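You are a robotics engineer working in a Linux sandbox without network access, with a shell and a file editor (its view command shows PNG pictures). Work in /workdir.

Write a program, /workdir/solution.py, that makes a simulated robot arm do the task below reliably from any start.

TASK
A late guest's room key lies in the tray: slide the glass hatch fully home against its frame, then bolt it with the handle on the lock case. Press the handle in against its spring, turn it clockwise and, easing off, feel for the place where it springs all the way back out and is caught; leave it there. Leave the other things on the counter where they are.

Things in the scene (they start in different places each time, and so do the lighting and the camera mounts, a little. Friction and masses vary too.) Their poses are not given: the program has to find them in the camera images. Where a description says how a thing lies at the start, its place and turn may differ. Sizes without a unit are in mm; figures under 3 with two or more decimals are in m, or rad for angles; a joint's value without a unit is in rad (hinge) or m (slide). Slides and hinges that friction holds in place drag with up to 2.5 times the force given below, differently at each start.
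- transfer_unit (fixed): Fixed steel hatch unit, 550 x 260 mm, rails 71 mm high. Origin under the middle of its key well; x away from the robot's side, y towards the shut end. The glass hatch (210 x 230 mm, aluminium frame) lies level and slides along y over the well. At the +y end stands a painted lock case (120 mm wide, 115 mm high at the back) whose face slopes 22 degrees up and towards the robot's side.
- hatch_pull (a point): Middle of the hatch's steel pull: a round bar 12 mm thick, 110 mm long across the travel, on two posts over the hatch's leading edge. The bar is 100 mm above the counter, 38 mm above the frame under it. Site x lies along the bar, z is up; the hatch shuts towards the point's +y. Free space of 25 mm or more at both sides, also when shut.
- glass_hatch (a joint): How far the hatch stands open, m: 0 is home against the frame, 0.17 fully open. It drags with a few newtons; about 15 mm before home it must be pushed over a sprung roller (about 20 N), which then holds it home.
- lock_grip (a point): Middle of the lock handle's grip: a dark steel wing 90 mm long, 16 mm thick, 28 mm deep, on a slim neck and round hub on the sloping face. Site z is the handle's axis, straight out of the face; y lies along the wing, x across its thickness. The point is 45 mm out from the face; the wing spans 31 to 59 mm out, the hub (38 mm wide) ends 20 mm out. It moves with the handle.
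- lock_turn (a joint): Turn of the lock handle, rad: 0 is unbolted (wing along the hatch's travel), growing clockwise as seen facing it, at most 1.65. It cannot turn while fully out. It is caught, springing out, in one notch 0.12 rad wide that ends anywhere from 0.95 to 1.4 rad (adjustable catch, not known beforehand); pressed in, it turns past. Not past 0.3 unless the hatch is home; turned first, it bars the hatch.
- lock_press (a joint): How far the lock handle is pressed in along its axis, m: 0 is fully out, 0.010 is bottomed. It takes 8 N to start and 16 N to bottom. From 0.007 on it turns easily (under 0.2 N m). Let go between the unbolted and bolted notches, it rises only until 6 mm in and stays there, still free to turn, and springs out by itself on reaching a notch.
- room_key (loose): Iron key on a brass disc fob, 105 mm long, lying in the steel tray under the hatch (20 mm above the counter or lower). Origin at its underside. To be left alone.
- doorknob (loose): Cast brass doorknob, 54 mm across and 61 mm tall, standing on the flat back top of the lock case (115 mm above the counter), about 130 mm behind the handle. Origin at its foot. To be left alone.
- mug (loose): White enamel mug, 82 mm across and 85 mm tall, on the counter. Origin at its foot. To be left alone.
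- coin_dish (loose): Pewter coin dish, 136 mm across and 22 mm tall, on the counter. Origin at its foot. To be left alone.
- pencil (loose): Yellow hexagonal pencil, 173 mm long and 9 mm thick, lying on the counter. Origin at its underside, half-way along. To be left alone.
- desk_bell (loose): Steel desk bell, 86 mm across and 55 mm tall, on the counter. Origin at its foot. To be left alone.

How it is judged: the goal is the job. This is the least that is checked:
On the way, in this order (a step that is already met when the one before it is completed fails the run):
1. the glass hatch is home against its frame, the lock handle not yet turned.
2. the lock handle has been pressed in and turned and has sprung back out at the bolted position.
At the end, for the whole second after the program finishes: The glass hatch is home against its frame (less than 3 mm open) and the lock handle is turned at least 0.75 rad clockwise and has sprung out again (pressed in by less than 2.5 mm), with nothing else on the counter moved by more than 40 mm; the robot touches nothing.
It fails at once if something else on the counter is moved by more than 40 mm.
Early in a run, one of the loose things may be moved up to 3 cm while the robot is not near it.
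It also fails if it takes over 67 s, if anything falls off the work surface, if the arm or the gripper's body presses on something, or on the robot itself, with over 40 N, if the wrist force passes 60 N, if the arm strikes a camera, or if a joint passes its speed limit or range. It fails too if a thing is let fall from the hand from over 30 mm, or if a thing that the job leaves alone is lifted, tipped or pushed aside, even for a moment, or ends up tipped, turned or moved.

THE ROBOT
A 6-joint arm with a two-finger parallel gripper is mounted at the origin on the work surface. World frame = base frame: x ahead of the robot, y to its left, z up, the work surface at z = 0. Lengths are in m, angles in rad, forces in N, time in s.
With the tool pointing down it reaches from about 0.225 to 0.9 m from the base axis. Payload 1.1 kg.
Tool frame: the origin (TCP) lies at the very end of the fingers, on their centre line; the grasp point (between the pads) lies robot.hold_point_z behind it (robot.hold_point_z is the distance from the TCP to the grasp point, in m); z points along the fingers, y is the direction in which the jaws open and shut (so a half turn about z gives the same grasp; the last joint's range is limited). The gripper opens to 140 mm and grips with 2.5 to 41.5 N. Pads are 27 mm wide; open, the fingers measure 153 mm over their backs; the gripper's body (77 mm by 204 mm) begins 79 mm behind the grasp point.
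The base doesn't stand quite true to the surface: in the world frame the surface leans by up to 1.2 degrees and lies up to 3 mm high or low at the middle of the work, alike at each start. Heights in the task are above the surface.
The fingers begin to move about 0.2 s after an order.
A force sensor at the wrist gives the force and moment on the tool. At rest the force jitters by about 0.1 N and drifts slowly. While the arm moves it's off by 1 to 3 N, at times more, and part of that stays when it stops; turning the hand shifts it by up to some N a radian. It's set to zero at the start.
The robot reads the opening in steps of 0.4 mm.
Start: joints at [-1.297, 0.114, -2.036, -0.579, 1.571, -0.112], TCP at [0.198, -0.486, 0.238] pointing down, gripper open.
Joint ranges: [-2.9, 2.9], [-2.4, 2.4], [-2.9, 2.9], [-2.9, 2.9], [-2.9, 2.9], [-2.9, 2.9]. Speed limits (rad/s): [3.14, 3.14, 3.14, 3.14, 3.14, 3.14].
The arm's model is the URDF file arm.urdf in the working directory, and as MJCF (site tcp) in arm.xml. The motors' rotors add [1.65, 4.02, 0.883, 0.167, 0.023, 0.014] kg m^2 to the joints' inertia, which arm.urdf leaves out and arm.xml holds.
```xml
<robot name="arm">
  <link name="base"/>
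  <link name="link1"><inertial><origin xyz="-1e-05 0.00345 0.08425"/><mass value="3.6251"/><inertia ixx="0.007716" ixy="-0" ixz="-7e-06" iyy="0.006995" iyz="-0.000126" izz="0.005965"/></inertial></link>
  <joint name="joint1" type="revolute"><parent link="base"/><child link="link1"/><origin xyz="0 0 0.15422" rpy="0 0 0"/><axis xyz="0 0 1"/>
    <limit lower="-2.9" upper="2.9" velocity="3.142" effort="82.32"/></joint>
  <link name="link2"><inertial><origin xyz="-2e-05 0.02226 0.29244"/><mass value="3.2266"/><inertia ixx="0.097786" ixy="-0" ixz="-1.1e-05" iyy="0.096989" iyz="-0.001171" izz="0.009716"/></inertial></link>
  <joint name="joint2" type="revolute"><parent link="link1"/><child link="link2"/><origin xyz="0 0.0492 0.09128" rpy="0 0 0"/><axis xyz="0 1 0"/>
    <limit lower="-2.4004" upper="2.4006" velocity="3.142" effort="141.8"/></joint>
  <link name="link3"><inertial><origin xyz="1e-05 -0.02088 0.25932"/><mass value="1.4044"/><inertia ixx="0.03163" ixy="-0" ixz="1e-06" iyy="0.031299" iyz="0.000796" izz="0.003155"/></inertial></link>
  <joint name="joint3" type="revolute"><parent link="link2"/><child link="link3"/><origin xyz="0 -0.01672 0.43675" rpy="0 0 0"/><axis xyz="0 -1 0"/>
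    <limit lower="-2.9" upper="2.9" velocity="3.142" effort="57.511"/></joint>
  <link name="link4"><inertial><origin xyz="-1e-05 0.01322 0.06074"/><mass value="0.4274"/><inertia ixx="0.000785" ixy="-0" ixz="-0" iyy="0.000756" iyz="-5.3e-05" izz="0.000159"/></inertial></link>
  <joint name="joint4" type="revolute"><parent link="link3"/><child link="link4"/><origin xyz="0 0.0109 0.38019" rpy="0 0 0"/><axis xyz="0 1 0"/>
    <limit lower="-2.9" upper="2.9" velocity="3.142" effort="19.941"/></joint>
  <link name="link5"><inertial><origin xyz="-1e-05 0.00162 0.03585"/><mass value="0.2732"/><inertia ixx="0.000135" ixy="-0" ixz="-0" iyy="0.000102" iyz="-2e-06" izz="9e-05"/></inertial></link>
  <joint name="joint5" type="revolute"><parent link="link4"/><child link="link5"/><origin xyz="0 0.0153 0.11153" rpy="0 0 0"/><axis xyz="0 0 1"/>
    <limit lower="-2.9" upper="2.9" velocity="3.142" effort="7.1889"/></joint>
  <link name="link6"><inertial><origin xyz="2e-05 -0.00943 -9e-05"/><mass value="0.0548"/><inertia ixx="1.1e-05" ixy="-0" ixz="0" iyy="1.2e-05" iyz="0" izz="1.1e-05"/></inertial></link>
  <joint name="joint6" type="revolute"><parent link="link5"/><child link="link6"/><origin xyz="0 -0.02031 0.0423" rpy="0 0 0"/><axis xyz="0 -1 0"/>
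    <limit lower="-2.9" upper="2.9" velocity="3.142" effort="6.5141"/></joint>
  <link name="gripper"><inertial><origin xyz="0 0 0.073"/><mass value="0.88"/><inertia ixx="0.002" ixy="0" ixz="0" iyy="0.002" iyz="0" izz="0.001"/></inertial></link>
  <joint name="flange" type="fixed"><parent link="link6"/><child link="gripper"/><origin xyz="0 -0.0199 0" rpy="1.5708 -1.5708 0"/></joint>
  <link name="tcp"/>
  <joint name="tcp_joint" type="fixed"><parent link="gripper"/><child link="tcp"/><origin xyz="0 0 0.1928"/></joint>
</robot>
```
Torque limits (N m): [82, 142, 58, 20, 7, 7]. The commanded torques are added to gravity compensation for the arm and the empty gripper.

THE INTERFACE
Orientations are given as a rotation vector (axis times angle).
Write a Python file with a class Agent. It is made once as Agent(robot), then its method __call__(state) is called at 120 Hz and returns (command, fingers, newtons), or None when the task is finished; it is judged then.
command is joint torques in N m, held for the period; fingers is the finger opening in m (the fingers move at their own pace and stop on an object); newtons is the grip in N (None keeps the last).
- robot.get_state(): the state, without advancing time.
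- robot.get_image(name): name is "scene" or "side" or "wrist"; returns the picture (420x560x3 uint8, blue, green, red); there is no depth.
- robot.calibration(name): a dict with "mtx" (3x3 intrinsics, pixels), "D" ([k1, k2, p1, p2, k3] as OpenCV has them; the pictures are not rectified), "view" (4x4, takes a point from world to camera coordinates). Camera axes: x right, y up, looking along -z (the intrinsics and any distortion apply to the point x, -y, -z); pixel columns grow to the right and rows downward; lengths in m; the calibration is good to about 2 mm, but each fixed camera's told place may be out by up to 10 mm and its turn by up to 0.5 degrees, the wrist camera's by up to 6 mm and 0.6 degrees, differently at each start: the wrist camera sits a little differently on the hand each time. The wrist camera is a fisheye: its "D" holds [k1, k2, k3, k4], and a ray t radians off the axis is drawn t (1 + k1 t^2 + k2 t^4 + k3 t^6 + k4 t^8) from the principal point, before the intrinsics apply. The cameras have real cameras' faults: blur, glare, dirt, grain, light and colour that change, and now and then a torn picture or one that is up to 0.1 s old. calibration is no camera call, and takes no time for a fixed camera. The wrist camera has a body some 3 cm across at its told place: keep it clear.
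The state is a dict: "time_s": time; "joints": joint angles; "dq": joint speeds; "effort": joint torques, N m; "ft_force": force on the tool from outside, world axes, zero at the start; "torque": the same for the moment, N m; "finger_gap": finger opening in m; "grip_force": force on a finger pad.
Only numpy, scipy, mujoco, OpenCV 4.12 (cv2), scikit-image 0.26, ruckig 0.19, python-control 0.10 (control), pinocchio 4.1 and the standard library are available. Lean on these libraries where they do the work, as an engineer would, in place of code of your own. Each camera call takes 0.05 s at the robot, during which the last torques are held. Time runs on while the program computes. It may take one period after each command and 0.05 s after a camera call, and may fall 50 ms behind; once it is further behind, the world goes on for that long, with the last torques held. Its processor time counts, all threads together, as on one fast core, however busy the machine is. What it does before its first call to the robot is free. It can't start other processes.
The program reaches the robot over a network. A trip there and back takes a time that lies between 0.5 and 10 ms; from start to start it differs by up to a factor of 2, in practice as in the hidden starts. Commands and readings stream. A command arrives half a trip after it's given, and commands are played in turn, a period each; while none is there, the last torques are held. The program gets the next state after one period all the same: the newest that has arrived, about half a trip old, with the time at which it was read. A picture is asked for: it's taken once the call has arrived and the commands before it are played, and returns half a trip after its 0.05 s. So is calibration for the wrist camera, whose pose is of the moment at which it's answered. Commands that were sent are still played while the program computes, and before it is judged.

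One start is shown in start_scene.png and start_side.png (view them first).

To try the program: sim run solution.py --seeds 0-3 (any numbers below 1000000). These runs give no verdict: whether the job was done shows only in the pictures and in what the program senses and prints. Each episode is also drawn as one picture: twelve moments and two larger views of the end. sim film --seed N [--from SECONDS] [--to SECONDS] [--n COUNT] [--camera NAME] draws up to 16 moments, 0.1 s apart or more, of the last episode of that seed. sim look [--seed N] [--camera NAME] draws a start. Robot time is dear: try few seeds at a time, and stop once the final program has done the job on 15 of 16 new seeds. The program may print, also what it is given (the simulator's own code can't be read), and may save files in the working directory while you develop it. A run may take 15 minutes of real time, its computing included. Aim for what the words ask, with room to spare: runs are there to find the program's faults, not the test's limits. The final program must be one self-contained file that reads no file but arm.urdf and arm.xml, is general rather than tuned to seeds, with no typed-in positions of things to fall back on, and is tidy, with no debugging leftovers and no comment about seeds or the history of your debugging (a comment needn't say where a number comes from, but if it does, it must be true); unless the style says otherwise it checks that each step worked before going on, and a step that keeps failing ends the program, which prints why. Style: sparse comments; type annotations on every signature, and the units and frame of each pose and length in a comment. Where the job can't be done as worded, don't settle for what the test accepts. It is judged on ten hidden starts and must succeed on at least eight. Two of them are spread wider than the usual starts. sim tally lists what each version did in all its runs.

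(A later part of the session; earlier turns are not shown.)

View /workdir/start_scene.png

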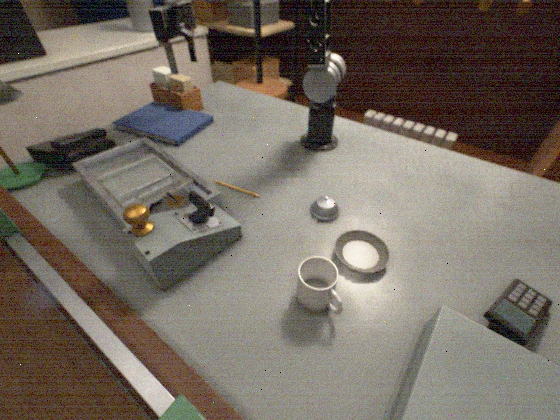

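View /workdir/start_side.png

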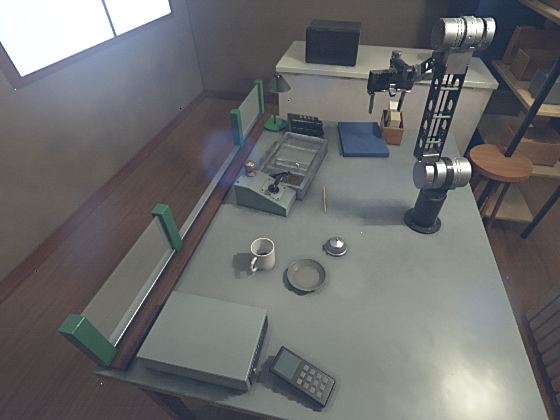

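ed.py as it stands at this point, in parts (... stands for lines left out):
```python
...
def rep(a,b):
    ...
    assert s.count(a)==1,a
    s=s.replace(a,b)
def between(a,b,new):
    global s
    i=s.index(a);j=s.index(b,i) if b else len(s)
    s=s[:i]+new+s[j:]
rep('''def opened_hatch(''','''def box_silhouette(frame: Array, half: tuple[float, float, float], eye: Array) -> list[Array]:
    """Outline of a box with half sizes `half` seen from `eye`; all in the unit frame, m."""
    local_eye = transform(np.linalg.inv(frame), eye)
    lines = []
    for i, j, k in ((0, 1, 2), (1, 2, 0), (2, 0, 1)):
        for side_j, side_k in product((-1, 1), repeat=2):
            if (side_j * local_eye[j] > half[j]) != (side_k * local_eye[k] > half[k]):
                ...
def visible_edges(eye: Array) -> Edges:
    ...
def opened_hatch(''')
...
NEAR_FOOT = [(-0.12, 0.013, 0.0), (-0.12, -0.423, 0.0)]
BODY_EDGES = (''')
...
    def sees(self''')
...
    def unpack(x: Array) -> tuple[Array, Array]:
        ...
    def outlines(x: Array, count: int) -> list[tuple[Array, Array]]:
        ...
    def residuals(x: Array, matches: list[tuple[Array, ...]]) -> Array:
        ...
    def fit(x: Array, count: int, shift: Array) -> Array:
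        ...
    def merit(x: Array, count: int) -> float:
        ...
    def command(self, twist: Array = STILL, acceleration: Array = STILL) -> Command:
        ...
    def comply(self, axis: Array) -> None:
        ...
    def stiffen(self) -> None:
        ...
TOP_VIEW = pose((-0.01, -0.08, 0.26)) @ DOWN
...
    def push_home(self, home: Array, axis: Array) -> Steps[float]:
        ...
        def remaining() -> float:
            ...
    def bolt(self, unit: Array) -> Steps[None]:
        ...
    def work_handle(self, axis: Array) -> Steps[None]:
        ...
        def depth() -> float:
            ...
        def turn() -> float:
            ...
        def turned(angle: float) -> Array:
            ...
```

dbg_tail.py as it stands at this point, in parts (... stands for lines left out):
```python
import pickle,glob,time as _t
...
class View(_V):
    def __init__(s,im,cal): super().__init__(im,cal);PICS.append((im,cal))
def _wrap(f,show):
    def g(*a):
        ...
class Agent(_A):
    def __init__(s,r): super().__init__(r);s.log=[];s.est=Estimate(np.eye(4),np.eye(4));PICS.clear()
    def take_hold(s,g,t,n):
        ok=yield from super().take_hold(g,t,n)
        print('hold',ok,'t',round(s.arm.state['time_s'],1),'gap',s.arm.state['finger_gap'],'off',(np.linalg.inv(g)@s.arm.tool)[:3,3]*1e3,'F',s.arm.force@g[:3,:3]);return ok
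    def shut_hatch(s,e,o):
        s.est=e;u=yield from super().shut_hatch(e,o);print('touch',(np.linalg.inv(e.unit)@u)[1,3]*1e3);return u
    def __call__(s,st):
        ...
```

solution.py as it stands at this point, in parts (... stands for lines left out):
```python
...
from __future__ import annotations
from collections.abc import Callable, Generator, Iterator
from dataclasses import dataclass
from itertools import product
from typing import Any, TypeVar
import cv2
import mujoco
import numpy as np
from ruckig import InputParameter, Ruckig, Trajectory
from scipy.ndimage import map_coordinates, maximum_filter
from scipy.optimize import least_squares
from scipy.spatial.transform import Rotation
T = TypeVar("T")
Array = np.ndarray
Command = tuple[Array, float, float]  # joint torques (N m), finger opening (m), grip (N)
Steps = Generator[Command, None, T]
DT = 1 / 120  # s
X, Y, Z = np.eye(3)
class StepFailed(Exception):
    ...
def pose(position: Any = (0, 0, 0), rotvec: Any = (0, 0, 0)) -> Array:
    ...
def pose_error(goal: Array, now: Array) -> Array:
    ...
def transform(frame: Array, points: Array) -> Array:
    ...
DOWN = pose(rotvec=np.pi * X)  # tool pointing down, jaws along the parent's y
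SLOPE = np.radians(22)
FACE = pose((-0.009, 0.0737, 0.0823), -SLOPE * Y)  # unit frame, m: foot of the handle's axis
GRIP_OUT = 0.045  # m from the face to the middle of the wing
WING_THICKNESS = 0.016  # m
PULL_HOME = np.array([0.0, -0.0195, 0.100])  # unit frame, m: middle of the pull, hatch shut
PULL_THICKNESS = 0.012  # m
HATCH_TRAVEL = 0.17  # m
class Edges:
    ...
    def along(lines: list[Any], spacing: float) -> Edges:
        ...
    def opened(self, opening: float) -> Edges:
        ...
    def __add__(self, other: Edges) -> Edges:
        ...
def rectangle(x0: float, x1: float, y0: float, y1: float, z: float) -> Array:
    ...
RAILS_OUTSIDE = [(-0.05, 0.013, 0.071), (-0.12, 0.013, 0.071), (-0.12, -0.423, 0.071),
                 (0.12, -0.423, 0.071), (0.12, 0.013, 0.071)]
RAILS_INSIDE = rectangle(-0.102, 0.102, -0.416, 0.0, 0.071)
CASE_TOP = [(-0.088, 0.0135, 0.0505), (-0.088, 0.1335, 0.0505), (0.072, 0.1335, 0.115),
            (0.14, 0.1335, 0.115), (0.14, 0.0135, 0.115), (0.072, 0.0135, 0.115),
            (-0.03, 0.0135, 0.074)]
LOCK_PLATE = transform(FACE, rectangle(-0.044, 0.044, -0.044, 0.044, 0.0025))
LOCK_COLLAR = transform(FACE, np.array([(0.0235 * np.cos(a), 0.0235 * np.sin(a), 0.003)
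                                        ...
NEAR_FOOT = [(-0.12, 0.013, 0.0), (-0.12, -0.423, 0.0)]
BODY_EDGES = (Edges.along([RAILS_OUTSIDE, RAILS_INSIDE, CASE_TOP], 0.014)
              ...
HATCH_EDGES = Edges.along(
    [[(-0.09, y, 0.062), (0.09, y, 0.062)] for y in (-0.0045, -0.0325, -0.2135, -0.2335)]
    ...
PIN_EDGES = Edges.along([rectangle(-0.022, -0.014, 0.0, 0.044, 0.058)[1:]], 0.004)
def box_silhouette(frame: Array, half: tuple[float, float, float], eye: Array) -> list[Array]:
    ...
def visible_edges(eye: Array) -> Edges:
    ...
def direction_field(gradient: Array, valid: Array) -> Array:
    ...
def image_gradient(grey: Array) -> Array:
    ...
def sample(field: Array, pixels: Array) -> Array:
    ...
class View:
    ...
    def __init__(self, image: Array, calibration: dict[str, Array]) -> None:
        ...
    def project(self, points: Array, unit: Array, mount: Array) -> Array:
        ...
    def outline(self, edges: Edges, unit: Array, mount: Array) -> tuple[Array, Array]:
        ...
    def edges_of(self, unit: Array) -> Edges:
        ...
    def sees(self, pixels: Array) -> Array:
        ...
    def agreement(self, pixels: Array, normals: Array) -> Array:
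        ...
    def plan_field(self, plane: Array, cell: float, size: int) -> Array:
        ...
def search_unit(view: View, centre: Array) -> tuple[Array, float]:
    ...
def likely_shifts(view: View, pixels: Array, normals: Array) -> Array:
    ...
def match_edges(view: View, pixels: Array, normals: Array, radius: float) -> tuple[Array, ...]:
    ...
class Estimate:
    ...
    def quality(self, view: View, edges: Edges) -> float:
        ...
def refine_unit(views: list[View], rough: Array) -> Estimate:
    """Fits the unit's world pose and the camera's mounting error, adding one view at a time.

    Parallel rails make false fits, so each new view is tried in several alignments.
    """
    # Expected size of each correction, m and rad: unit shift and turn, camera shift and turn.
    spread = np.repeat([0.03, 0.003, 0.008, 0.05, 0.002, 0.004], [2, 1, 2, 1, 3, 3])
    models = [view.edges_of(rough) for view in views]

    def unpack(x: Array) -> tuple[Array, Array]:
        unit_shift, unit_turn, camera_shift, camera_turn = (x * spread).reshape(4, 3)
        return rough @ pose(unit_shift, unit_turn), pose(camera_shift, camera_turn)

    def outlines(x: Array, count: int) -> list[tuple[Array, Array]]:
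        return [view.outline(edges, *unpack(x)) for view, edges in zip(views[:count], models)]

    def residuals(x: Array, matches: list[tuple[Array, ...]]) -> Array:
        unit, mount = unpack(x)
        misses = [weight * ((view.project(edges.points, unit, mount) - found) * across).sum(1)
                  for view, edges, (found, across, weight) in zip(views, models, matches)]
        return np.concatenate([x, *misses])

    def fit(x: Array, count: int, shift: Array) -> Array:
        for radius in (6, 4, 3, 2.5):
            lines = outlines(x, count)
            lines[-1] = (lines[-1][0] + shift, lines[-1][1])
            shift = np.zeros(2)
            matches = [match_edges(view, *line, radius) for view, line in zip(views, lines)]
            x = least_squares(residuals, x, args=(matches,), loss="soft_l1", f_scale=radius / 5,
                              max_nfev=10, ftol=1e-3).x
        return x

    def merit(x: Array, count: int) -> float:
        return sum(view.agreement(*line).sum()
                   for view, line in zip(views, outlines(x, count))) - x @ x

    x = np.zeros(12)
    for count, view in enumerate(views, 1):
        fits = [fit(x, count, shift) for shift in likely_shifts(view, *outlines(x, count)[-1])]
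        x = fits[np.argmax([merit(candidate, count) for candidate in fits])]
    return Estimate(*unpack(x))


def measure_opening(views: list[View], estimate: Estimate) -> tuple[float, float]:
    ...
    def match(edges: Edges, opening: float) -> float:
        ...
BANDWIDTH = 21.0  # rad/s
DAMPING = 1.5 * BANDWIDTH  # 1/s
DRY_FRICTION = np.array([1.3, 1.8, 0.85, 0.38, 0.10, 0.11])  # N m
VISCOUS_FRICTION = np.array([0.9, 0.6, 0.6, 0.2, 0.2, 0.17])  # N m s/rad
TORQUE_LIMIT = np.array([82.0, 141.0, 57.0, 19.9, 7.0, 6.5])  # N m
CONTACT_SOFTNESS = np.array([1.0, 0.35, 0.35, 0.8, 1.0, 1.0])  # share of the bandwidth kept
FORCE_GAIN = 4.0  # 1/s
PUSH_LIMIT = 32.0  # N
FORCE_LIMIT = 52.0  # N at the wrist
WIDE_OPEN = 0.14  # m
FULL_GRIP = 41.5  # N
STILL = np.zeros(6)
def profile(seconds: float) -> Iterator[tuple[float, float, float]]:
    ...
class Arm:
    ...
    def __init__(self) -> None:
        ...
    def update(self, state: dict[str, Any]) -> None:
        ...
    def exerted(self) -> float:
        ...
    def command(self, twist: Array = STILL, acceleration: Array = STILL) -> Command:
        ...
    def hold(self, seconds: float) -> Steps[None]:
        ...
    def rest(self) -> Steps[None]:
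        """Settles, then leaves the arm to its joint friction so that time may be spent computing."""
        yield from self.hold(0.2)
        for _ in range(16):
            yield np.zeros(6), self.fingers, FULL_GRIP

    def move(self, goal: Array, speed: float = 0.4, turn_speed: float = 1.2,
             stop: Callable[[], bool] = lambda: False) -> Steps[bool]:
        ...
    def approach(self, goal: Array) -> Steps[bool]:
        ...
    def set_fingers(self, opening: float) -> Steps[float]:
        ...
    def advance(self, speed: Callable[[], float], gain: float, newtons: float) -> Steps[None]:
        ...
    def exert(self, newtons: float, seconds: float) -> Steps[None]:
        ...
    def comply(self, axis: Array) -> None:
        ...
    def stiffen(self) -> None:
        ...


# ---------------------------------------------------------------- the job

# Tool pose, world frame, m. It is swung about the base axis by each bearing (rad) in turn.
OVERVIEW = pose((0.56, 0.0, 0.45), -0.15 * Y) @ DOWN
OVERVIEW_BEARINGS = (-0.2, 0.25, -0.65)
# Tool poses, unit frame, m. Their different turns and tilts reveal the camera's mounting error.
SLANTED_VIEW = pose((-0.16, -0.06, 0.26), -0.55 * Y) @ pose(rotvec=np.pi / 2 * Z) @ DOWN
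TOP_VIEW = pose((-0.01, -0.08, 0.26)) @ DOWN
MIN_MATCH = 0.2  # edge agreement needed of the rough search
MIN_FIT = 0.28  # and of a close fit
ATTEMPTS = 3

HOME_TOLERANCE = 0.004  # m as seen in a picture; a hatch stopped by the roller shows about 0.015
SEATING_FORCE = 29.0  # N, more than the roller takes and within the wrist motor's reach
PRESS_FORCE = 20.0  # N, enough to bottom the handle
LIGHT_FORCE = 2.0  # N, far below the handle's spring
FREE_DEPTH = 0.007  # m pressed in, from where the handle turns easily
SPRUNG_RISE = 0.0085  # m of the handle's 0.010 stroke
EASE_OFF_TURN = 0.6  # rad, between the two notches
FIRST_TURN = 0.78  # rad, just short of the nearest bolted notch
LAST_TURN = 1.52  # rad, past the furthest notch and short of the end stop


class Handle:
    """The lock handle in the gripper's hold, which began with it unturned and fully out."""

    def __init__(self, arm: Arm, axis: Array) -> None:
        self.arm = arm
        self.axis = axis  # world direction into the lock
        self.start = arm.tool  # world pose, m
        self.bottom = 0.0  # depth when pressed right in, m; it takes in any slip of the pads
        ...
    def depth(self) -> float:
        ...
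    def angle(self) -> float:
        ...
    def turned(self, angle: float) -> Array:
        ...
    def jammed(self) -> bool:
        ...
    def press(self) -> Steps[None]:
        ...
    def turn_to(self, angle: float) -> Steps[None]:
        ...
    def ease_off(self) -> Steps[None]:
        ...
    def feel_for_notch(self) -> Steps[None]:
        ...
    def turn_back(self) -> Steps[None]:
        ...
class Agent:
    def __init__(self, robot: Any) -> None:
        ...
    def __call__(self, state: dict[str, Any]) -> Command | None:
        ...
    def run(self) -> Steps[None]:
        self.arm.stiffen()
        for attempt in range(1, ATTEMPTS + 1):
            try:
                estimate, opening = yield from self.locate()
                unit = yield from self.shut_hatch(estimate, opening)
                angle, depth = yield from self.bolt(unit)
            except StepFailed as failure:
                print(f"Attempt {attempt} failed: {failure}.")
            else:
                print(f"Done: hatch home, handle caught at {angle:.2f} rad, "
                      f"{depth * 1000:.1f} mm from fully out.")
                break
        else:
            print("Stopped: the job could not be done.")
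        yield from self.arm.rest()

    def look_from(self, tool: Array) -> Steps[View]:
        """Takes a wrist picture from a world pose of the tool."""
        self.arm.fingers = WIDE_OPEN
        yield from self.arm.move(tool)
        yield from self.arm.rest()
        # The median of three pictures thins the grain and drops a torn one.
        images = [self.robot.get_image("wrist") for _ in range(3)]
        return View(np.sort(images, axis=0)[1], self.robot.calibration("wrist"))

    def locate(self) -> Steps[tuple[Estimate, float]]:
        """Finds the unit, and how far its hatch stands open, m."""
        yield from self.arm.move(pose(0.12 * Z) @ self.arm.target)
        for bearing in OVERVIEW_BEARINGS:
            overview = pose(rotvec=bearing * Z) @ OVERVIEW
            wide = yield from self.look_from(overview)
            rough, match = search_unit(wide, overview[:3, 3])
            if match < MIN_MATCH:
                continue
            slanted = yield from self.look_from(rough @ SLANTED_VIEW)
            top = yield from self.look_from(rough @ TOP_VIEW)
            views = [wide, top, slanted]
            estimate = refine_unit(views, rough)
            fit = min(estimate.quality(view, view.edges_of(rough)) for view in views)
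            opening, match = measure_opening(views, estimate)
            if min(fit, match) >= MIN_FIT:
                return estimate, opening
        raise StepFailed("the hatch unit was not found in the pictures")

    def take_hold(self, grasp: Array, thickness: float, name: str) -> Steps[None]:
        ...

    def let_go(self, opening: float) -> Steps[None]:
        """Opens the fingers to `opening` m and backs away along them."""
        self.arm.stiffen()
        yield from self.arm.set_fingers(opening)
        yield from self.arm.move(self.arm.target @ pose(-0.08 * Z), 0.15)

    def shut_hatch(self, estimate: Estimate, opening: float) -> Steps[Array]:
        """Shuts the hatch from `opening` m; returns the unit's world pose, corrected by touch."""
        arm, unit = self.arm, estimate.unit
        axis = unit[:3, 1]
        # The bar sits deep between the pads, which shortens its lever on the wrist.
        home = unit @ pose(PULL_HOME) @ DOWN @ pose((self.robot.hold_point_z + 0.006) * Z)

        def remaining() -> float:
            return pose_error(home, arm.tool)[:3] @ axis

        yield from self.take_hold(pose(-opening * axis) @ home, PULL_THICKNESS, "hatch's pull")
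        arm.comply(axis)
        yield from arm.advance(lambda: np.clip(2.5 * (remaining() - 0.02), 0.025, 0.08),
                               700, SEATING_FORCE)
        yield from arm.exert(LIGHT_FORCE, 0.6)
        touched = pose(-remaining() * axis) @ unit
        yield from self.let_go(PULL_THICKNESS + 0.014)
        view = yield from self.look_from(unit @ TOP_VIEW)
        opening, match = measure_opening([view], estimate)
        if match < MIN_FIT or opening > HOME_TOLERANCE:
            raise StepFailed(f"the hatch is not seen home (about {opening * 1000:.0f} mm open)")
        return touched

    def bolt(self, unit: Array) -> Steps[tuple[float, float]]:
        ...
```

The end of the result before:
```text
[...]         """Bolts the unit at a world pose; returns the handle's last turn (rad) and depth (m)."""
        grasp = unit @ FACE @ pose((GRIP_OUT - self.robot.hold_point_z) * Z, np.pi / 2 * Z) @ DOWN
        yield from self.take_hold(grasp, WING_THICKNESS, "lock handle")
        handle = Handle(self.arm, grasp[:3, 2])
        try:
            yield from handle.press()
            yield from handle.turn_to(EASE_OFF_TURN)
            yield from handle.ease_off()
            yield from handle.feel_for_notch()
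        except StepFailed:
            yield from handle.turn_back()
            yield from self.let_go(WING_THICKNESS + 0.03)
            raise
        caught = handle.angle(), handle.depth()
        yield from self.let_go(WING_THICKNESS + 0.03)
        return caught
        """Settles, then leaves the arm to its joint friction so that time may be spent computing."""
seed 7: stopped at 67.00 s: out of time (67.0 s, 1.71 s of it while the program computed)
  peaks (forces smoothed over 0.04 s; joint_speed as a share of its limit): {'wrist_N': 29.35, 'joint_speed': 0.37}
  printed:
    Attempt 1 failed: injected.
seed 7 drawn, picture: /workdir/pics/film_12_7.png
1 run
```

```bash
cd /workdir; cat > ed5.py <<'E'
exec(open('ed.py').read().split("rep('''def opened_hatch(")[0])
between("        for attempt in range(1, ATTEMPTS","        yield from self.arm.rest()\n\n    def look_from",'''        try:
            unit = yield from with_retry(self.shut_hatch)
            angle, depth = yield from with_retry(lambda: self.bolt(unit))
            print(f"Done: hatch home, handle caught at {angle:.2f} rad, "
                  f"{depth * 1000:.1f} mm from fully out.")
        except StepFailed as failure:
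            print(f"Stopped: {failure}.")
''')
rep("ATTEMPTS = 3\n","")
rep('''class Handle:
''','''def with_retry(step: Callable[[], Steps[T]]) -> Steps[T]:
    """Runs a step, and once more if it fails."""
    try:
        return (yield from step())
    except StepFailed as failure:
        print(f"Trying again: {failure}.")
    return (yield from step())


class Handle:
''')
rep('''    def shut_hatch(self, estimate: Estimate, opening: float) -> Steps[Array]:
        """Shuts the hatch from `opening` m; returns the unit's world pose, corrected by touch."""
''','''    def shut_hatch(self) -> Steps[Array]:
        """Finds and shuts the hatch; returns the unit's world pose (m), corrected by touch."""
        estimate, opening = yield from self.locate()
''')
rep("Settles, then leaves the arm to its joint friction so that time may be spent computing.","Settles, then leaves the arm to its joint friction, so that it may wait on vision.")
rep("# Expected size of each","# Expected size of each")
open('solution.py','w').write(s)
E
python ed5.py; tail -8 inj.py > inj_tail.txt; cat solution.py inj_tail.txt > inj.py; tail -10 inj.py; sim run inj.py --seeds 7
```

```text
        yield from self.let_go(WING_THICKNESS + 0.03)
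        return caught
        return caught

_f=Handle.feel_for_notch;_n=[0]
def _g(s):
    _n[0]+=1
    if _n[0]==1: raise StepFailed("injected")
    yield from _f(s)
Handle.feel_for_notch=_g
seed 7: ran (50.24 s, 0.88 s of it while the program computed)
  peaks (forces smoothed over 0.04 s; joint_speed as a share of its limit): {'wrist_N': 29.22, 'joint_speed': 0.37}
  printed:
    Trying again: injected.
    Done: hatch home, handle caught at 1.09 rad, -0.1 mm from fully out.
seed 7 drawn, picture: /workdir/pics/film_13_7.png
1 run
```

```bash
cd /workdir; sim run solution.py --seeds 100-103; sim run solution.py --seeds 104-107
```

```text
seed 100: ran (34.62 s, 0.88 s of it while the program computed)
  peaks (forces smoothed over 0.04 s; joint_speed as a share of its limit): {'wrist_N': 29.33, 'joint_speed': 0.36}
  printed:
    Done: hatch home, handle caught at 0.92 rad, -0.1 mm from fully out.
seed 101: ran (37.48 s, 0.85 s of it while the program computed)
  peaks (forces smoothed over 0.04 s; joint_speed as a share of its limit): {'wrist_N': 29.62, 'joint_speed': 0.43}
  printed:
    Done: hatch home, handle caught at 1.25 rad, -0.0 mm from fully out.
seed 102: ran (36.37 s, 1.1 s of it while the program computed)
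  peaks (forces smoothed over 0.04 s; joint_speed as a share of its limit): {'wrist_N': 28.81, 'joint_speed': 0.39}
  printed:
    Done: hatch home, handle caught at 1.08 rad, 0.0 mm from fully out.
seed 103: ran (34.89 s, 0.96 s of it while the program computed)
  peaks (forces smoothed over 0.04 s; joint_speed as a share of its limit): {'wrist_N': 29.48, 'joint_speed': 0.43}
  printed:
    Done: hatch home, handle caught at 0.87 rad, -0.1 mm from fully out.
seed 100 drawn, picture: /workdir/pics/film_17_100.png
seed 101 drawn, picture: /workdir/pics/film_17_101.png
seed 102 drawn, picture: /workdir/pics/film_17_102.png
seed 103 drawn, picture: /workdir/pics/film_17_103.png
4 run
seed 104: ran (37.17 s, 0.95 s of it while the program computed)
  peaks (forces smoothed over 0.04 s; joint_speed as a share of its limit): {'wrist_N': 29.25, 'joint_speed': 0.4}
  printed:
    Done: hatch home, handle caught at 1.23 rad, 0.0 mm from fully out.
seed 105: ran (36.55 s, 1.04 s of it while the program computed)
  peaks (forces smoothed over 0.04 s; joint_speed as a share of its limit): {'wrist_N': 29.02, 'joint_speed': 0.39}
  printed:
    Done: hatch home, handle caught at 1.14 rad, 0.0 mm from fully out.
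seed 106: ran (36.2 s, 1.02 s of it while the program computed)
  peaks (forces smoothed over 0.04 s; joint_speed as a share of its limit): {'wrist_N': 29.37, 'joint_speed': 0.41}
  printed:
    Done: hatch home, handle caught at 0.95 rad, -0.0 mm from fully out.
seed 107: ran (36.59 s, 0.97 s of it while the program computed)
  peaks (forces smoothed over 0.04 s; joint_speed as a share of its limit): {'wrist_N': 29.23, 'joint_speed': 0.47}
  printed:
    Done: hatch home, handle caught at 1.16 rad, -0.5 mm from fully out.
seed 104 drawn, picture: /workdir/pics/film_21_104.png
seed 105 drawn, picture: /workdir/pics/film_21_105.png
seed 106 drawn, picture: /workdir/pics/film_21_106.png
seed 107 drawn, picture: /workdir/pics/film_21_107.png
4 run
```

```bash
cd /workdir; sim run solution.py --seeds 108-111; sim run solution.py --seeds 112-115; python -c "
import cv2,glob,numpy as np
fs=[glob.glob(f'pics/film_*_{s}.png')[0] for s in range(100,116)]
a=[cv2.imread(f) for f in fs]
w=[cv2.resize(i[675:1000,:600],(450,244)) for i in a]
cv2.imwrite('v.png',np.vstack([np.hstack(w[i:i+4]) for i in range(0,16,4)]))
w=[cv2.resize(np.hstack([i[50:210,40:250],i[500:660,940:1150]]),None,fx=1.15,fy=1.15) for i in a]
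cv2.imwrite('v2.png',np.vstack([np.hstack(w[i:i+4]) for i in range(0,16,4)]))
"; sim tally
```

View /workdir/v.png

View /workdir/v2.png

```text
seed 108: ran (35.81 s, 0.76 s of it while the program computed)
  peaks (forces smoothed over 0.04 s; joint_speed as a share of its limit): {'wrist_N': 29.16, 'joint_speed': 0.43}
  printed:
    Done: hatch home, handle caught at 1.03 rad, -0.0 mm from fully out.
seed 109: ran (37.38 s, 0.94 s of it while the program computed)
  peaks (forces smoothed over 0.04 s; joint_speed as a share of its limit): {'wrist_N': 29.08, 'joint_speed': 0.41}
  printed:
    Done: hatch home, handle caught at 1.24 rad, -0.1 mm from fully out.
seed 110: ran (37.21 s, 0.73 s of it while the program computed)
  peaks (forces smoothed over 0.04 s; joint_speed as a share of its limit): {'wrist_N': 29.39, 'joint_speed': 0.41}
  printed:
    Done: hatch home, handle caught at 1.30 rad, 0.0 mm from fully out.
seed 111: ran (36.05 s, 0.87 s of it while the program computed)
  peaks (forces smoothed over 0.04 s; joint_speed as a share of its limit): {'wrist_N': 29.71, 'joint_speed': 0.47}
  printed:
    Done: hatch home, handle caught at 1.10 rad, -0.0 mm from fully out.
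seed 108 drawn, picture: /workdir/pics/film_25_108.png
seed 109 drawn, picture: /workdir/pics/film_25_109.png
seed 110 drawn, picture: /workdir/pics/film_25_110.png
seed 111 drawn, picture: /workdir/pics/film_25_111.png
4 run
seed 112: ran (36.03 s, 0.83 s of it while the program computed)
  peaks (forces smoothed over 0.04 s; joint_speed as a share of its limit): {'wrist_N': 29.11, 'joint_speed': 0.4}
  printed:
    Done: hatch home, handle caught at 1.11 rad, -0.1 mm from fully out.
seed 113: ran (37.86 s, 0.97 s of it while the program computed)
  peaks (forces smoothed over 0.04 s; joint_speed as a share of its limit): {'wrist_N': 29.53, 'joint_speed': 0.48}
  printed:
    Done: hatch home, handle caught at 1.35 rad, -0.1 mm from fully out.
seed 114: ran (36.76 s, 0.91 s of it while the program computed)
  peaks (forces smoothed over 0.04 s; joint_speed as a share of its limit): {'wrist_N': 29.44, 'joint_speed': 0.45}
  printed:
    Done: hatch home, handle caught at 1.25 rad, 0.0 mm from fully out.
seed 115: ran (36.6 s, 0.86 s of it while the program computed)
  peaks (forces smoothed over 0.04 s; joint_speed as a share of its limit): {'wrist_N': 29.54, 'joint_speed': 0.44}
  printed:
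    Done: hatch home, handle caught at 1.31 rad, -0.0 mm from fully out.
seed 112 drawn, picture: /workdir/pics/film_29_112.png
seed 113 drawn, picture: /workdir/pics/film_29_113.png
seed 114 drawn, picture: /workdir/pics/film_29_114.png
seed 115 drawn, picture: /workdir/pics/film_29_115.png
4 run
version 1, probe.py: 1 runs, on seeds 0; peak wrist force 0 N, highest fall 0 mm, largest shift of a thing to be left alone 0 mm
version 2, gather.py: 1 runs, on seeds 1; peak wrist force 2 N, highest fall 0 mm, largest shift of a thing to be left alone 0 mm
version 3, dbg.py: 1 runs, on seeds 1; peak wrist force 20 N, highest fall 0 mm, largest shift of a thing to be left alone 0 mm
version 4, dbg.py: 2 runs, on seeds 0,2; peak wrist force 41 N, highest fall 0 mm, largest shift of a thing to be left alone 0 mm
version 5, dbg.py: 2 runs, on seeds 0,2; peak wrist force 38 N, highest fall 0 mm, largest shift of a thing to be left alone 0 mm
version 6, dbg.py: 4 runs, on seeds 3-6; peak wrist force 30 N, highest fall 0 mm, largest shift of a thing to be left alone 0 mm
version 7, inj.py: 1 runs, on seeds 7; peak wrist force 29 N, highest fall 0 mm, largest shift of a thing to be left alone 0 mm
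version 8, inj.py: 1 runs, on seeds 7; peak wrist force 29 N, highest fall 0 mm, largest shift of a thing to be left alone 0 mm
version 9, solution.py as it stands: 16 runs, on seeds 100-115; peak wrist force 30 N, highest fall 0 mm, largest shift of a thing to be left alone 0 mm
```

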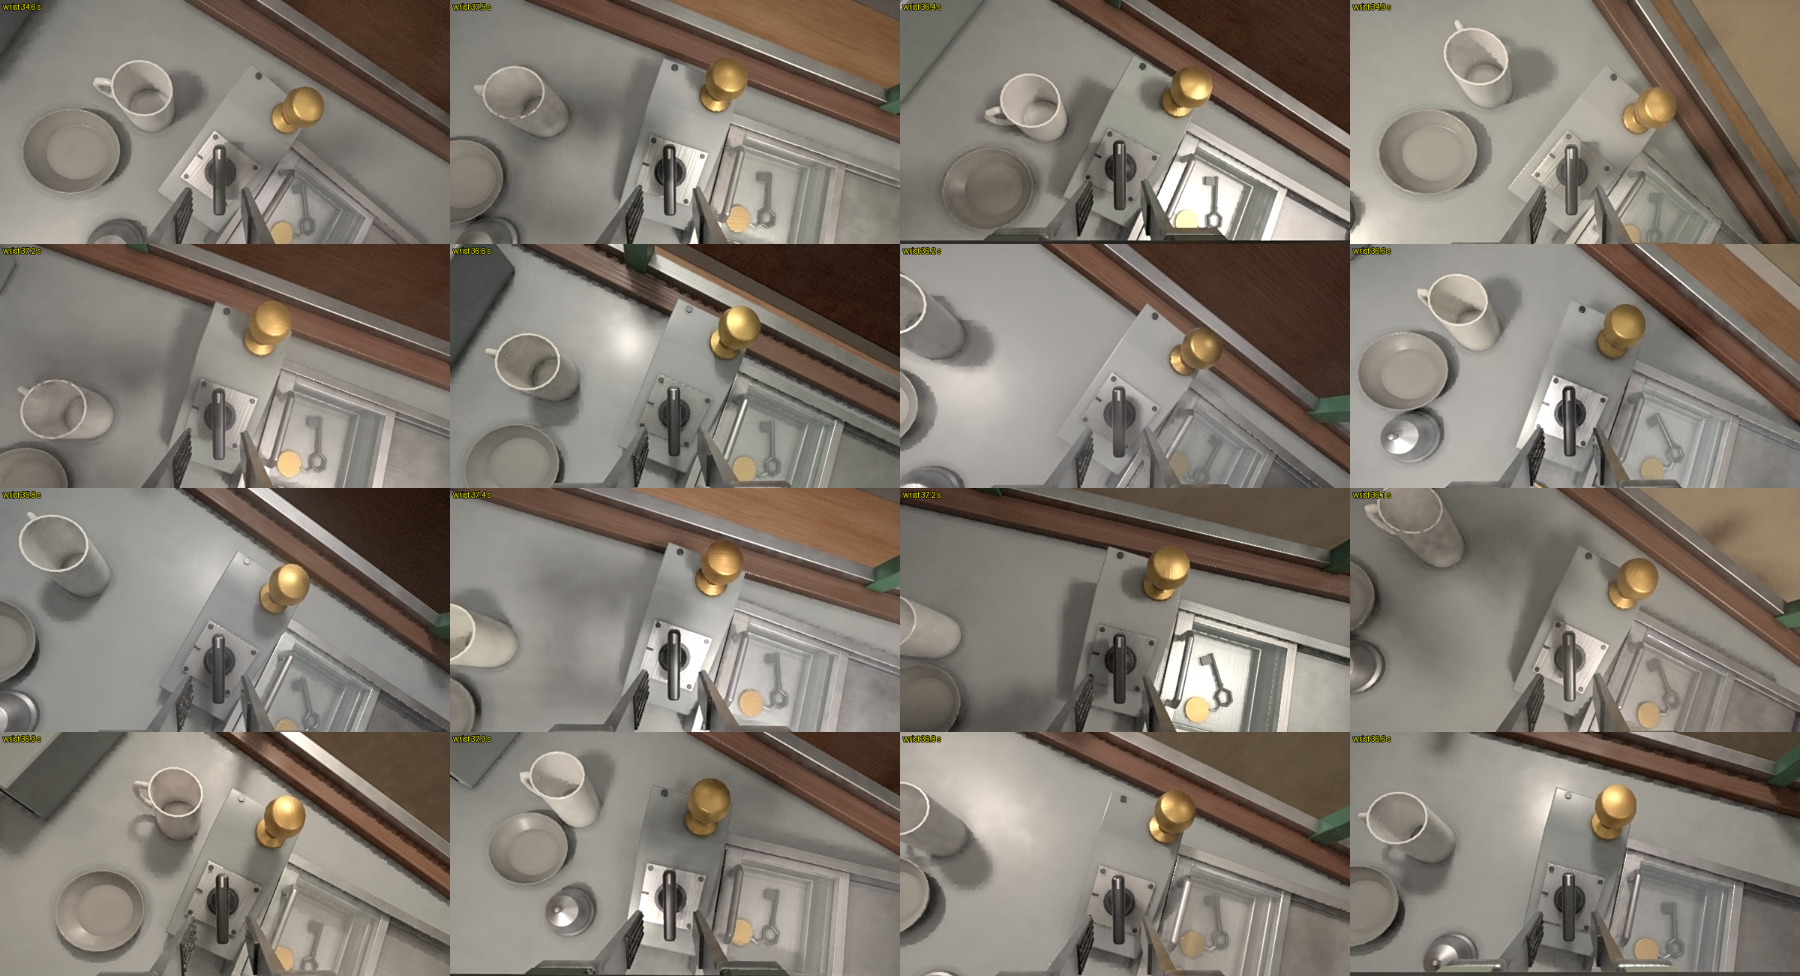

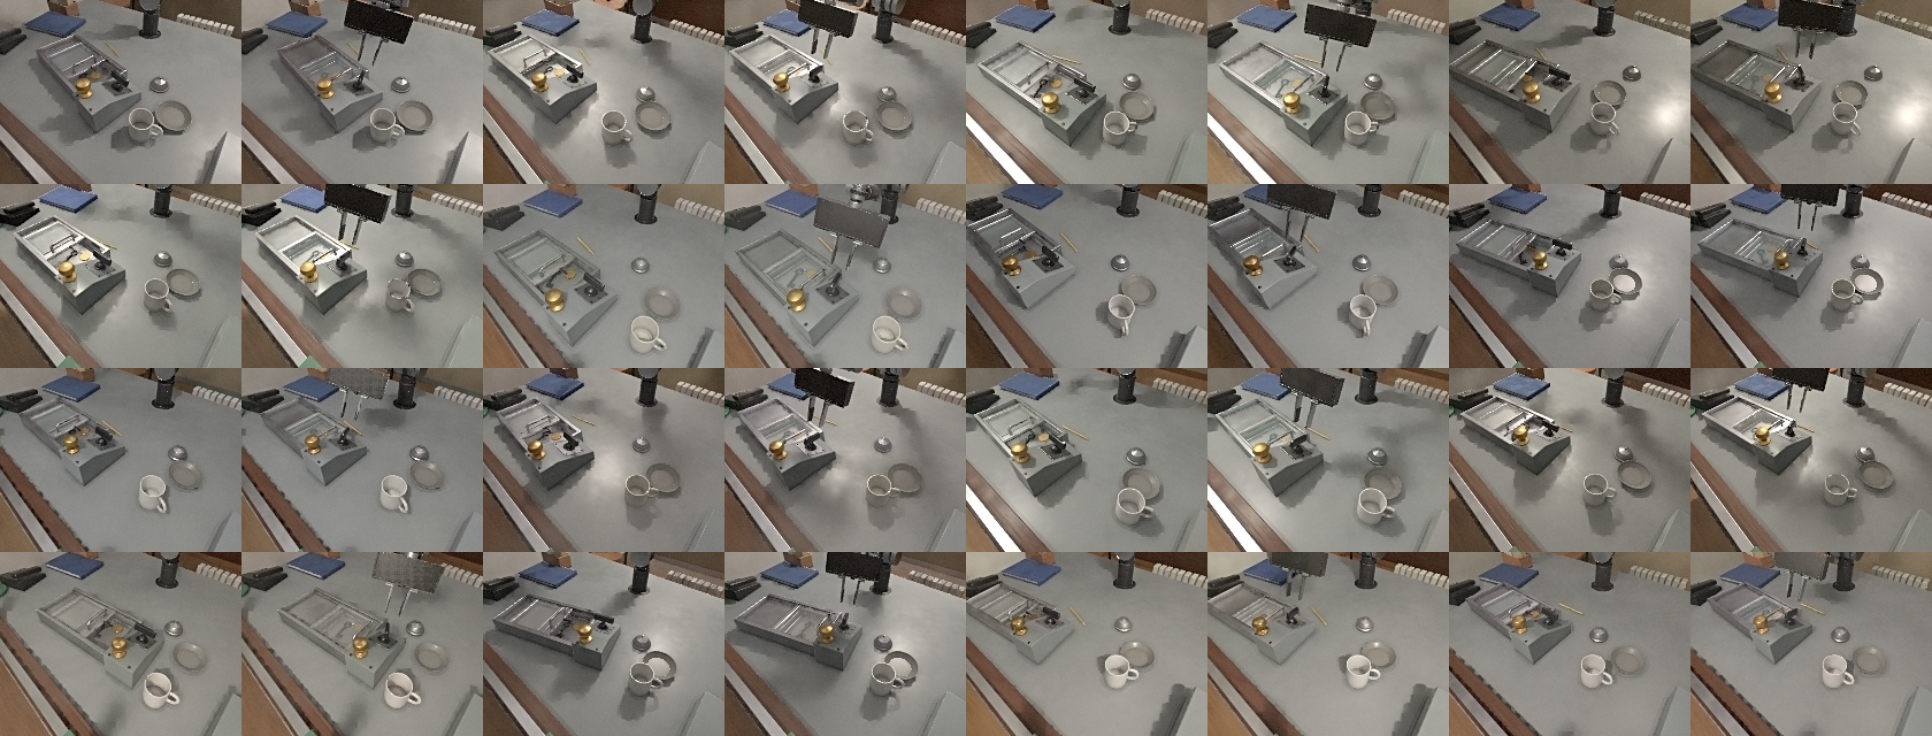

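```bash
cd /workdir; cat > t5.py <<'E'
import numpy as np,itertools,gather,solution as S
a=gather.Agent(None);q0=np.array([-1.297,.114,-2.036,-.579,1.571,-.112])
for yaw in (-40,-25,25,35,45):
    worst=np.zeros(6);err=0
    for x,y in itertools.product((.52,.72),(-.18,.22)):
        U=S.pose((x,y,0),np.radians(yaw)*S.Z);g=U@S.FACE@S.pose(.0335*S.Z,np.pi/2*S.Z)@S.DOWN;q=q0
        for P in (S.pose(rotvec=-.2*S.Z)@S.OVERVIEW,U@S.SLANTED_VIEW,U@S.TOP_VIEW,U@S.pose(S.PULL_HOME-.17*S.Y)@S.DOWN,g,g@S.pose(rotvec=1.52*S.Z)):
            q=a.ik(P[:3,3],P[:3,:3],q);worst=np.maximum(worst,abs(q));err=max(err,np.linalg.norm(a.fk(q)[0]-P[:3,3]))
    print(yaw,worst.round(2),round(err,4))
E
python t5.py; mkdir -p dev; mv ed*.py t*.py ba.py big.py dbg*.py inj* gather.py plot.py probe.py sheet.py vis.py v*.png data dev/; sim tally solution.py; ls
```

```text
-40 [0.8  0.82 2.7  1.55 1.59 1.3 ] 0.0
-25 [0.78 0.79 2.71 1.65 1.69 1.77] 0.0
25 [1.01 1.   2.65 1.65 2.12 3.  ] 0.0
35 [1.   1.06 2.58 1.66 2.12 3.18] 0.0
45 [0.97 1.1  2.48 1.64 2.12 3.35] 0.0
version 1, probe.py: 1 runs, on seeds 0; peak wrist force 0 N, highest fall 0 mm, largest shift of a thing to be left alone 0 mm
version 2, gather.py: 1 runs, on seeds 1; peak wrist force 2 N, highest fall 0 mm, largest shift of a thing to be left alone 0 mm
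version 3, dbg.py: 1 runs, on seeds 1; peak wrist force 20 N, highest fall 0 mm, largest shift of a thing to be left alone 0 mm
version 4, dbg.py: 2 runs, on seeds 0,2; peak wrist force 41 N, highest fall 0 mm, largest shift of a thing to be left alone 0 mm
version 5, dbg.py: 2 runs, on seeds 0,2; peak wrist force 38 N, highest fall 0 mm, largest shift of a thing to be left alone 0 mm
version 6, dbg.py: 4 runs, on seeds 3-6; peak wrist force 30 N, highest fall 0 mm, largest shift of a thing to be left alone 0 mm
version 7, inj.py: 1 runs, on seeds 7; peak wrist force 29 N, highest fall 0 mm, largest shift of a thing to be left alone 0 mm
version 8, inj.py: 1 runs, on seeds 7; peak wrist force 29 N, highest fall 0 mm, largest shift of a thing to be left alone 0 mm
version 9, solution.py as it stands: 16 runs, on seeds 100-115; peak wrist force 30 N, highest fall 0 mm, largest shift of a thing to be left alone 0 mm
arm.urdf
arm.xml
dev
pics
solution.py
start_scene.png
start_side.png
```

```bash
cd /workdir; cat > dev/t6.py <<'E'
import sys;sys.path[:0]=['.','dev']
import numpy as np,itertools,gather,solution as S
a=gather.Agent(None);q0=np.array([-1.297,.114,-2.036,-.579,1.571,-.112])
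for yaw in (8,20,25,35):
    o=[]
    for x,y in ((.62,0),(.6,-.09),(.57,-.14),(.52,-.18)):
        U=S.pose((x,y,0),np.radians(yaw)*S.Z);g=U@S.FACE@S.pose(.0335*S.Z,np.pi/2*S.Z)@S.DOWN;q=q0;r=[]
        for P in (S.pose(rotvec=-.2*S.Z)@S.OVERVIEW,S.slanted_view(U) if hasattr(S,'slanted_view') else U@S.SLANTED_VIEW,g):
            q=a.ik(P[:3,3],P[:3,:3],q);r.append(abs(q[5]))
        o.append(f'{r[1]:.2f}/{r[2]:.2f}')
    print(yaw,o)
E
python dev/t6.py
```

```text
8 ['2.08/1.70', '2.31/1.88', '2.46/1.99', '2.65/2.11']
20 ['2.37/1.95', '2.59/2.13', '2.73/2.25', '2.90/2.38']
25 ['2.49/2.05', '2.70/2.24', '2.84/2.36', '3.00/2.50']
35 ['2.71/2.27', '2.91/2.46', '3.03/2.59', '3.18/2.73']
```

```bash
cd /workdir; cat > dev/ed6.py <<'E'
exec(open('dev/ed.py').read().split("rep('''def opened_hatch(")[0])
rep("SLANTED_VIEW = pose((-0.16, -0.06, 0.26), -0.55 * Y) @ pose(rotvec=np.pi / 2 * Z) @ DOWN","SLANTED_VIEW = pose((-0.16, -0.06, 0.26), -0.55 * Y) @ DOWN")
rep("# Tool poses, unit frame, m. Their different turns and tilts reveal the camera's mounting error.","# Tool poses, unit frame, m.")
rep("look_from(rough @ SLANTED_VIEW)","look_from(slanted_view(rough))")
rep('''def with_retry(''','''def slanted_view(unit: Array) -> Array:
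    """World pose (m) of the tool for a slanted look at the unit at a world pose.

    The hand is turned, which reveals the camera's mounting error: by a quarter turn, or by less
    where that would bring the last joint near the end of its range.
    """
    tool = unit @ SLANTED_VIEW
    skew = np.arctan2(unit[1, 0], unit[0, 0]) - np.arctan2(tool[1, 3], tool[0, 3])  # rad
    return tool @ pose(rotvec=-min(np.pi / 2, 2.1 - skew) * Z)


def with_retry(''')
open('solution.py','w').write(s)
E
python dev/ed6.py; python dev/t6.py; cat solution.py dev/dbg_tail.py | sed 's/def shut_hatch(s,e,o):/def shut_hatch(s):/; s/s.est=e;u=yield from super().shut_hatch(e,o);print(.touch.,(np.linalg.inv(e.unit)@u)\[1,3\]\*1e3);return u/u=yield from super().shut_hatch();print("touch",u[:3,3]*1e3);return u/; /n=f"data/d; s/pickle.dump.*/print("max q",np.abs([l["joints"] for l in s.log]).max(0))/' > dev/dbg.py; sim run dev/dbg.py --seeds 113
```

```text
8 ['2.08/1.70', '2.31/1.88', '2.36/1.99', '2.42/2.11']
20 ['2.33/1.95', '2.36/2.13', '2.39/2.25', '2.44/2.38']
25 ['2.34/2.05', '2.37/2.24', '2.40/2.36', '2.45/2.50']
35 ['2.37/2.27', '2.39/2.46', '2.42/2.59', '2.45/2.73']
seed 113: ran (37.93 s, 1.02 s of it while the program computed)
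  peaks (forces smoothed over 0.04 s; joint_speed as a share of its limit): {'wrist_N': 29.62, 'joint_speed': 0.48}
  printed:
    search_unit (array([540.84,  56.75,   0.  ]), 0.59)
    refine_unit (array([539.68,  60.13,   0.07]), array([-0.48,  1.14, 17.99]), array([-1.26, -1.28, -1.28]), array([0.84, 0.65, 0.7 ]))
    measure_opening (127.0, 0.72)
    hold None t 12.4 gap 0.01143 off [ 0.49 -0.52 -0.29] F [1.14 1.27 1.91]
    measure_opening (-1.0, 0.81)
    touch [539.45  60.84   0.06]
    hold None t 24.2 gap 0.016002 off [ 0.06 -0.82  0.1 ] F [ 0.39 -4.54 -5.16]
    Done: hatch home, handle caught at 1.36 rad, -0.1 mm from fully out.
    max q [1.3  0.51 2.62 1.69 1.95 2.29]
seed 113 drawn, picture: /workdir/pics/film_30_113.png
1 run
```

```bash
cd /workdir; cat > dev/t7.py <<'E'
import sys;sys.path[:0]=['.','dev']
import numpy as np,itertools,gather,solution as S
a=gather.Agent(None);q0=np.array([-1.297,.114,-2.036,-.579,1.571,-.112])
for x in (.44,.48,.52,.72):
    w=np.zeros(6)
    for y,yaw in itertools.product((-.18,0,.1,.22),(-30,0,30)):
        U=S.pose((x,y,0),np.radians(yaw)*S.Z);g=U@S.FACE@S.pose(.0335*S.Z,np.pi/2*S.Z)@S.DOWN;q=q0
        for P in (S.pose(rotvec=-.2*S.Z)@S.OVERVIEW,S.slanted_view(U),U@S.TOP_VIEW,g):
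            q=a.ik(P[:3,3],P[:3,:3],q);w=np.maximum(w,abs(q))
    print(x,w.round(2))
E
python dev/t7.py
```

```text
0.44 [1.19 0.89 2.84 1.88 2.12 2.74]
0.48 [1.08 0.62 2.81 1.8  2.12 2.67]
0.52 [1.01 0.53 2.75 1.72 2.12 2.61]
0.72 [0.73 0.8  2.31 1.45 2.09 2.44]
```

```bash
cd /workdir; for r in 200-203 204-207 208-211 212-215; do sim run solution.py --seeds $r | grep -v -E 'drawn|printed|^4 run' | sed 's/(forces.*limit)//' | paste -sd' ' | sed 's/ seed/\nseed/g'; done; python -c "
import cv2,glob,numpy as np
a=[cv2.imread(glob.glob(f'pics/film_*_{s}.png')[0]) for s in range(200,216)]
w=[cv2.resize(i[675:1000,:600],(450,244)) for i in a]
cv2.imwrite('dev/v.png',np.vstack([np.hstack(w[i:i+4]) for i in range(0,16,4)]))"; sim tally | tail -2; awk 'length>100' solution.py
```

View /workdir/dev/v.png

```text
seed 200: ran (35.46 s, 1.06 s of it while the program computed)   peaks : {'wrist_N': 29.15, 'joint_speed': 0.4}     Done: hatch home, handle caught at 0.94 rad, -0.0 mm from fully out.
seed 201: ran (35.01 s, 0.91 s of it while the program computed)   peaks : {'wrist_N': 29.23, 'joint_speed': 0.4}     Done: hatch home, handle caught at 0.85 rad, -0.3 mm from fully out.
seed 202: ran (35.78 s, 0.78 s of it while the program computed)   peaks : {'wrist_N': 29.43, 'joint_speed': 0.43}     Done: hatch home, handle caught at 1.05 rad, 0.0 mm from fully out.
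seed 203: ran (35.98 s, 0.87 s of it while the program computed)   peaks : {'wrist_N': 29.39, 'joint_speed': 0.44}     Done: hatch home, handle caught at 1.12 rad, -0.1 mm from fully out.
seed 204: ran (36.37 s, 0.81 s of it while the program computed)   peaks : {'wrist_N': 29.22, 'joint_speed': 0.38}     Done: hatch home, handle caught at 1.19 rad, 0.0 mm from fully out.
seed 205: ran (35.29 s, 0.94 s of it while the program computed)   peaks : {'wrist_N': 28.67, 'joint_speed': 0.39}     Done: hatch home, handle caught at 0.87 rad, -0.1 mm from fully out.
seed 206: ran (36.22 s, 0.95 s of it while the program computed)   peaks : {'wrist_N': 29.27, 'joint_speed': 0.42}     Done: hatch home, handle caught at 1.09 rad, 0.0 mm from fully out.
seed 207: ran (35.34 s, 1.17 s of it while the program computed)   peaks : {'wrist_N': 29.15, 'joint_speed': 0.41}     Done: hatch home, handle caught at 0.89 rad, -0.1 mm from fully out.
seed 208: ran (34.95 s, 0.95 s of it while the program computed)   peaks : {'wrist_N': 29.1, 'joint_speed': 0.45}     Done: hatch home, handle caught at 0.89 rad, -0.0 mm from fully out.
seed 209: ran (36.62 s, 1.02 s of it while the program computed)   peaks : {'wrist_N': 28.94, 'joint_speed': 0.39}     Done: hatch home, handle caught at 1.18 rad, -0.0 mm from fully out.
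seed 210: ran (36.04 s, 1.02 s of it while the program computed)   peaks : {'wrist_N': 29.5, 'joint_speed': 0.43}     Done: hatch home, handle caught at 0.89 rad, -0.0 mm from fully out.
seed 211: ran (38.14 s, 1.03 s of it while the program computed)   peaks : {'wrist_N': 29.29, 'joint_speed': 0.41}     Done: hatch home, handle caught at 1.30 rad, -0.2 mm from fully out.
seed 212: ran (36.77 s, 0.9 s of it while the program computed)   peaks : {'wrist_N': 29.56, 'joint_speed': 0.42}     Done: hatch home, handle caught at 1.23 rad, 0.0 mm from fully out.
seed 213: ran (35.56 s, 0.85 s of it while the program computed)   peaks : {'wrist_N': 28.96, 'joint_speed': 0.39}     Done: hatch home, handle caught at 0.96 rad, 0.0 mm from fully out.
seed 214: ran (36.9 s, 0.96 s of it while the program computed)   peaks : {'wrist_N': 29.43, 'joint_speed': 0.47}     Done: hatch home, handle caught at 1.33 rad, -0.0 mm from fully out.
seed 215: ran (35.83 s, 0.96 s of it while the program computed)   peaks : {'wrist_N': 29.42, 'joint_speed': 0.46}     Done: hatch home, handle caught at 0.99 rad, 0.0 mm from fully out.
version 10, dev/dbg.py: 1 runs, on seeds 113; peak wrist force 30 N, highest fall 0 mm, largest shift of a thing to be left alone 0 mm
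version 11, solution.py as it stands: 16 runs, on seeds 200-215; peak wrist force 30 N, highest fall 0 mm, largest shift of a thing to be left alone 0 mm
```

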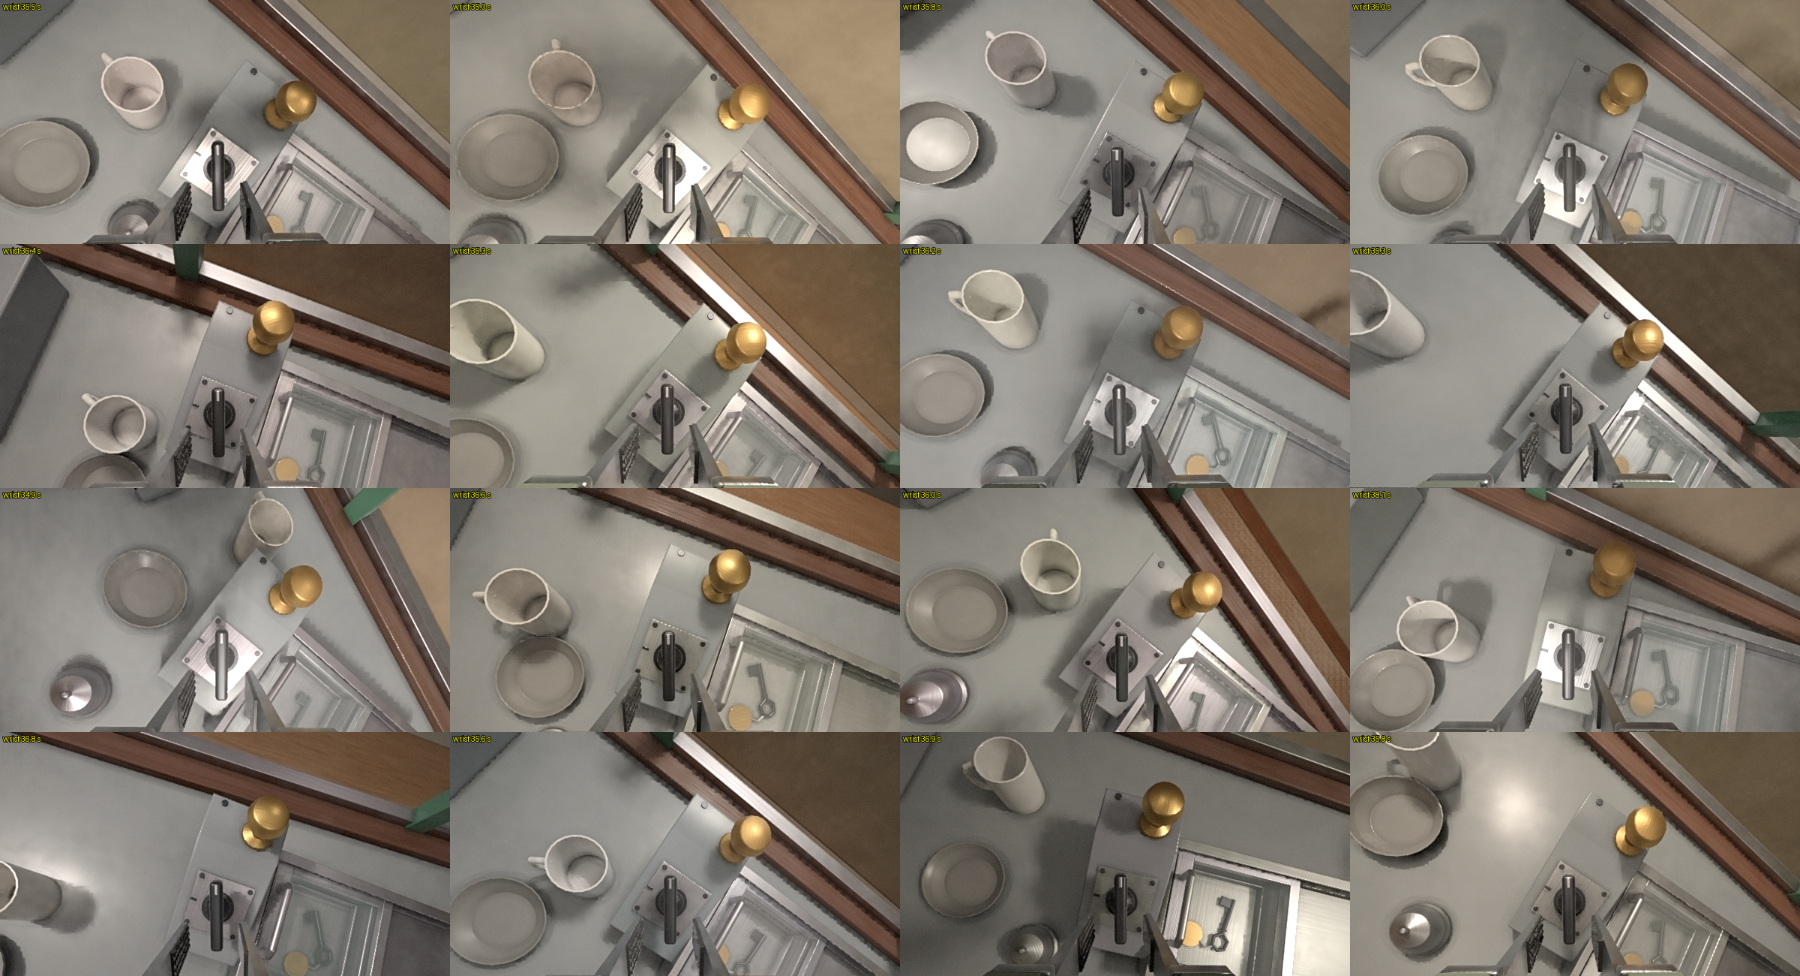

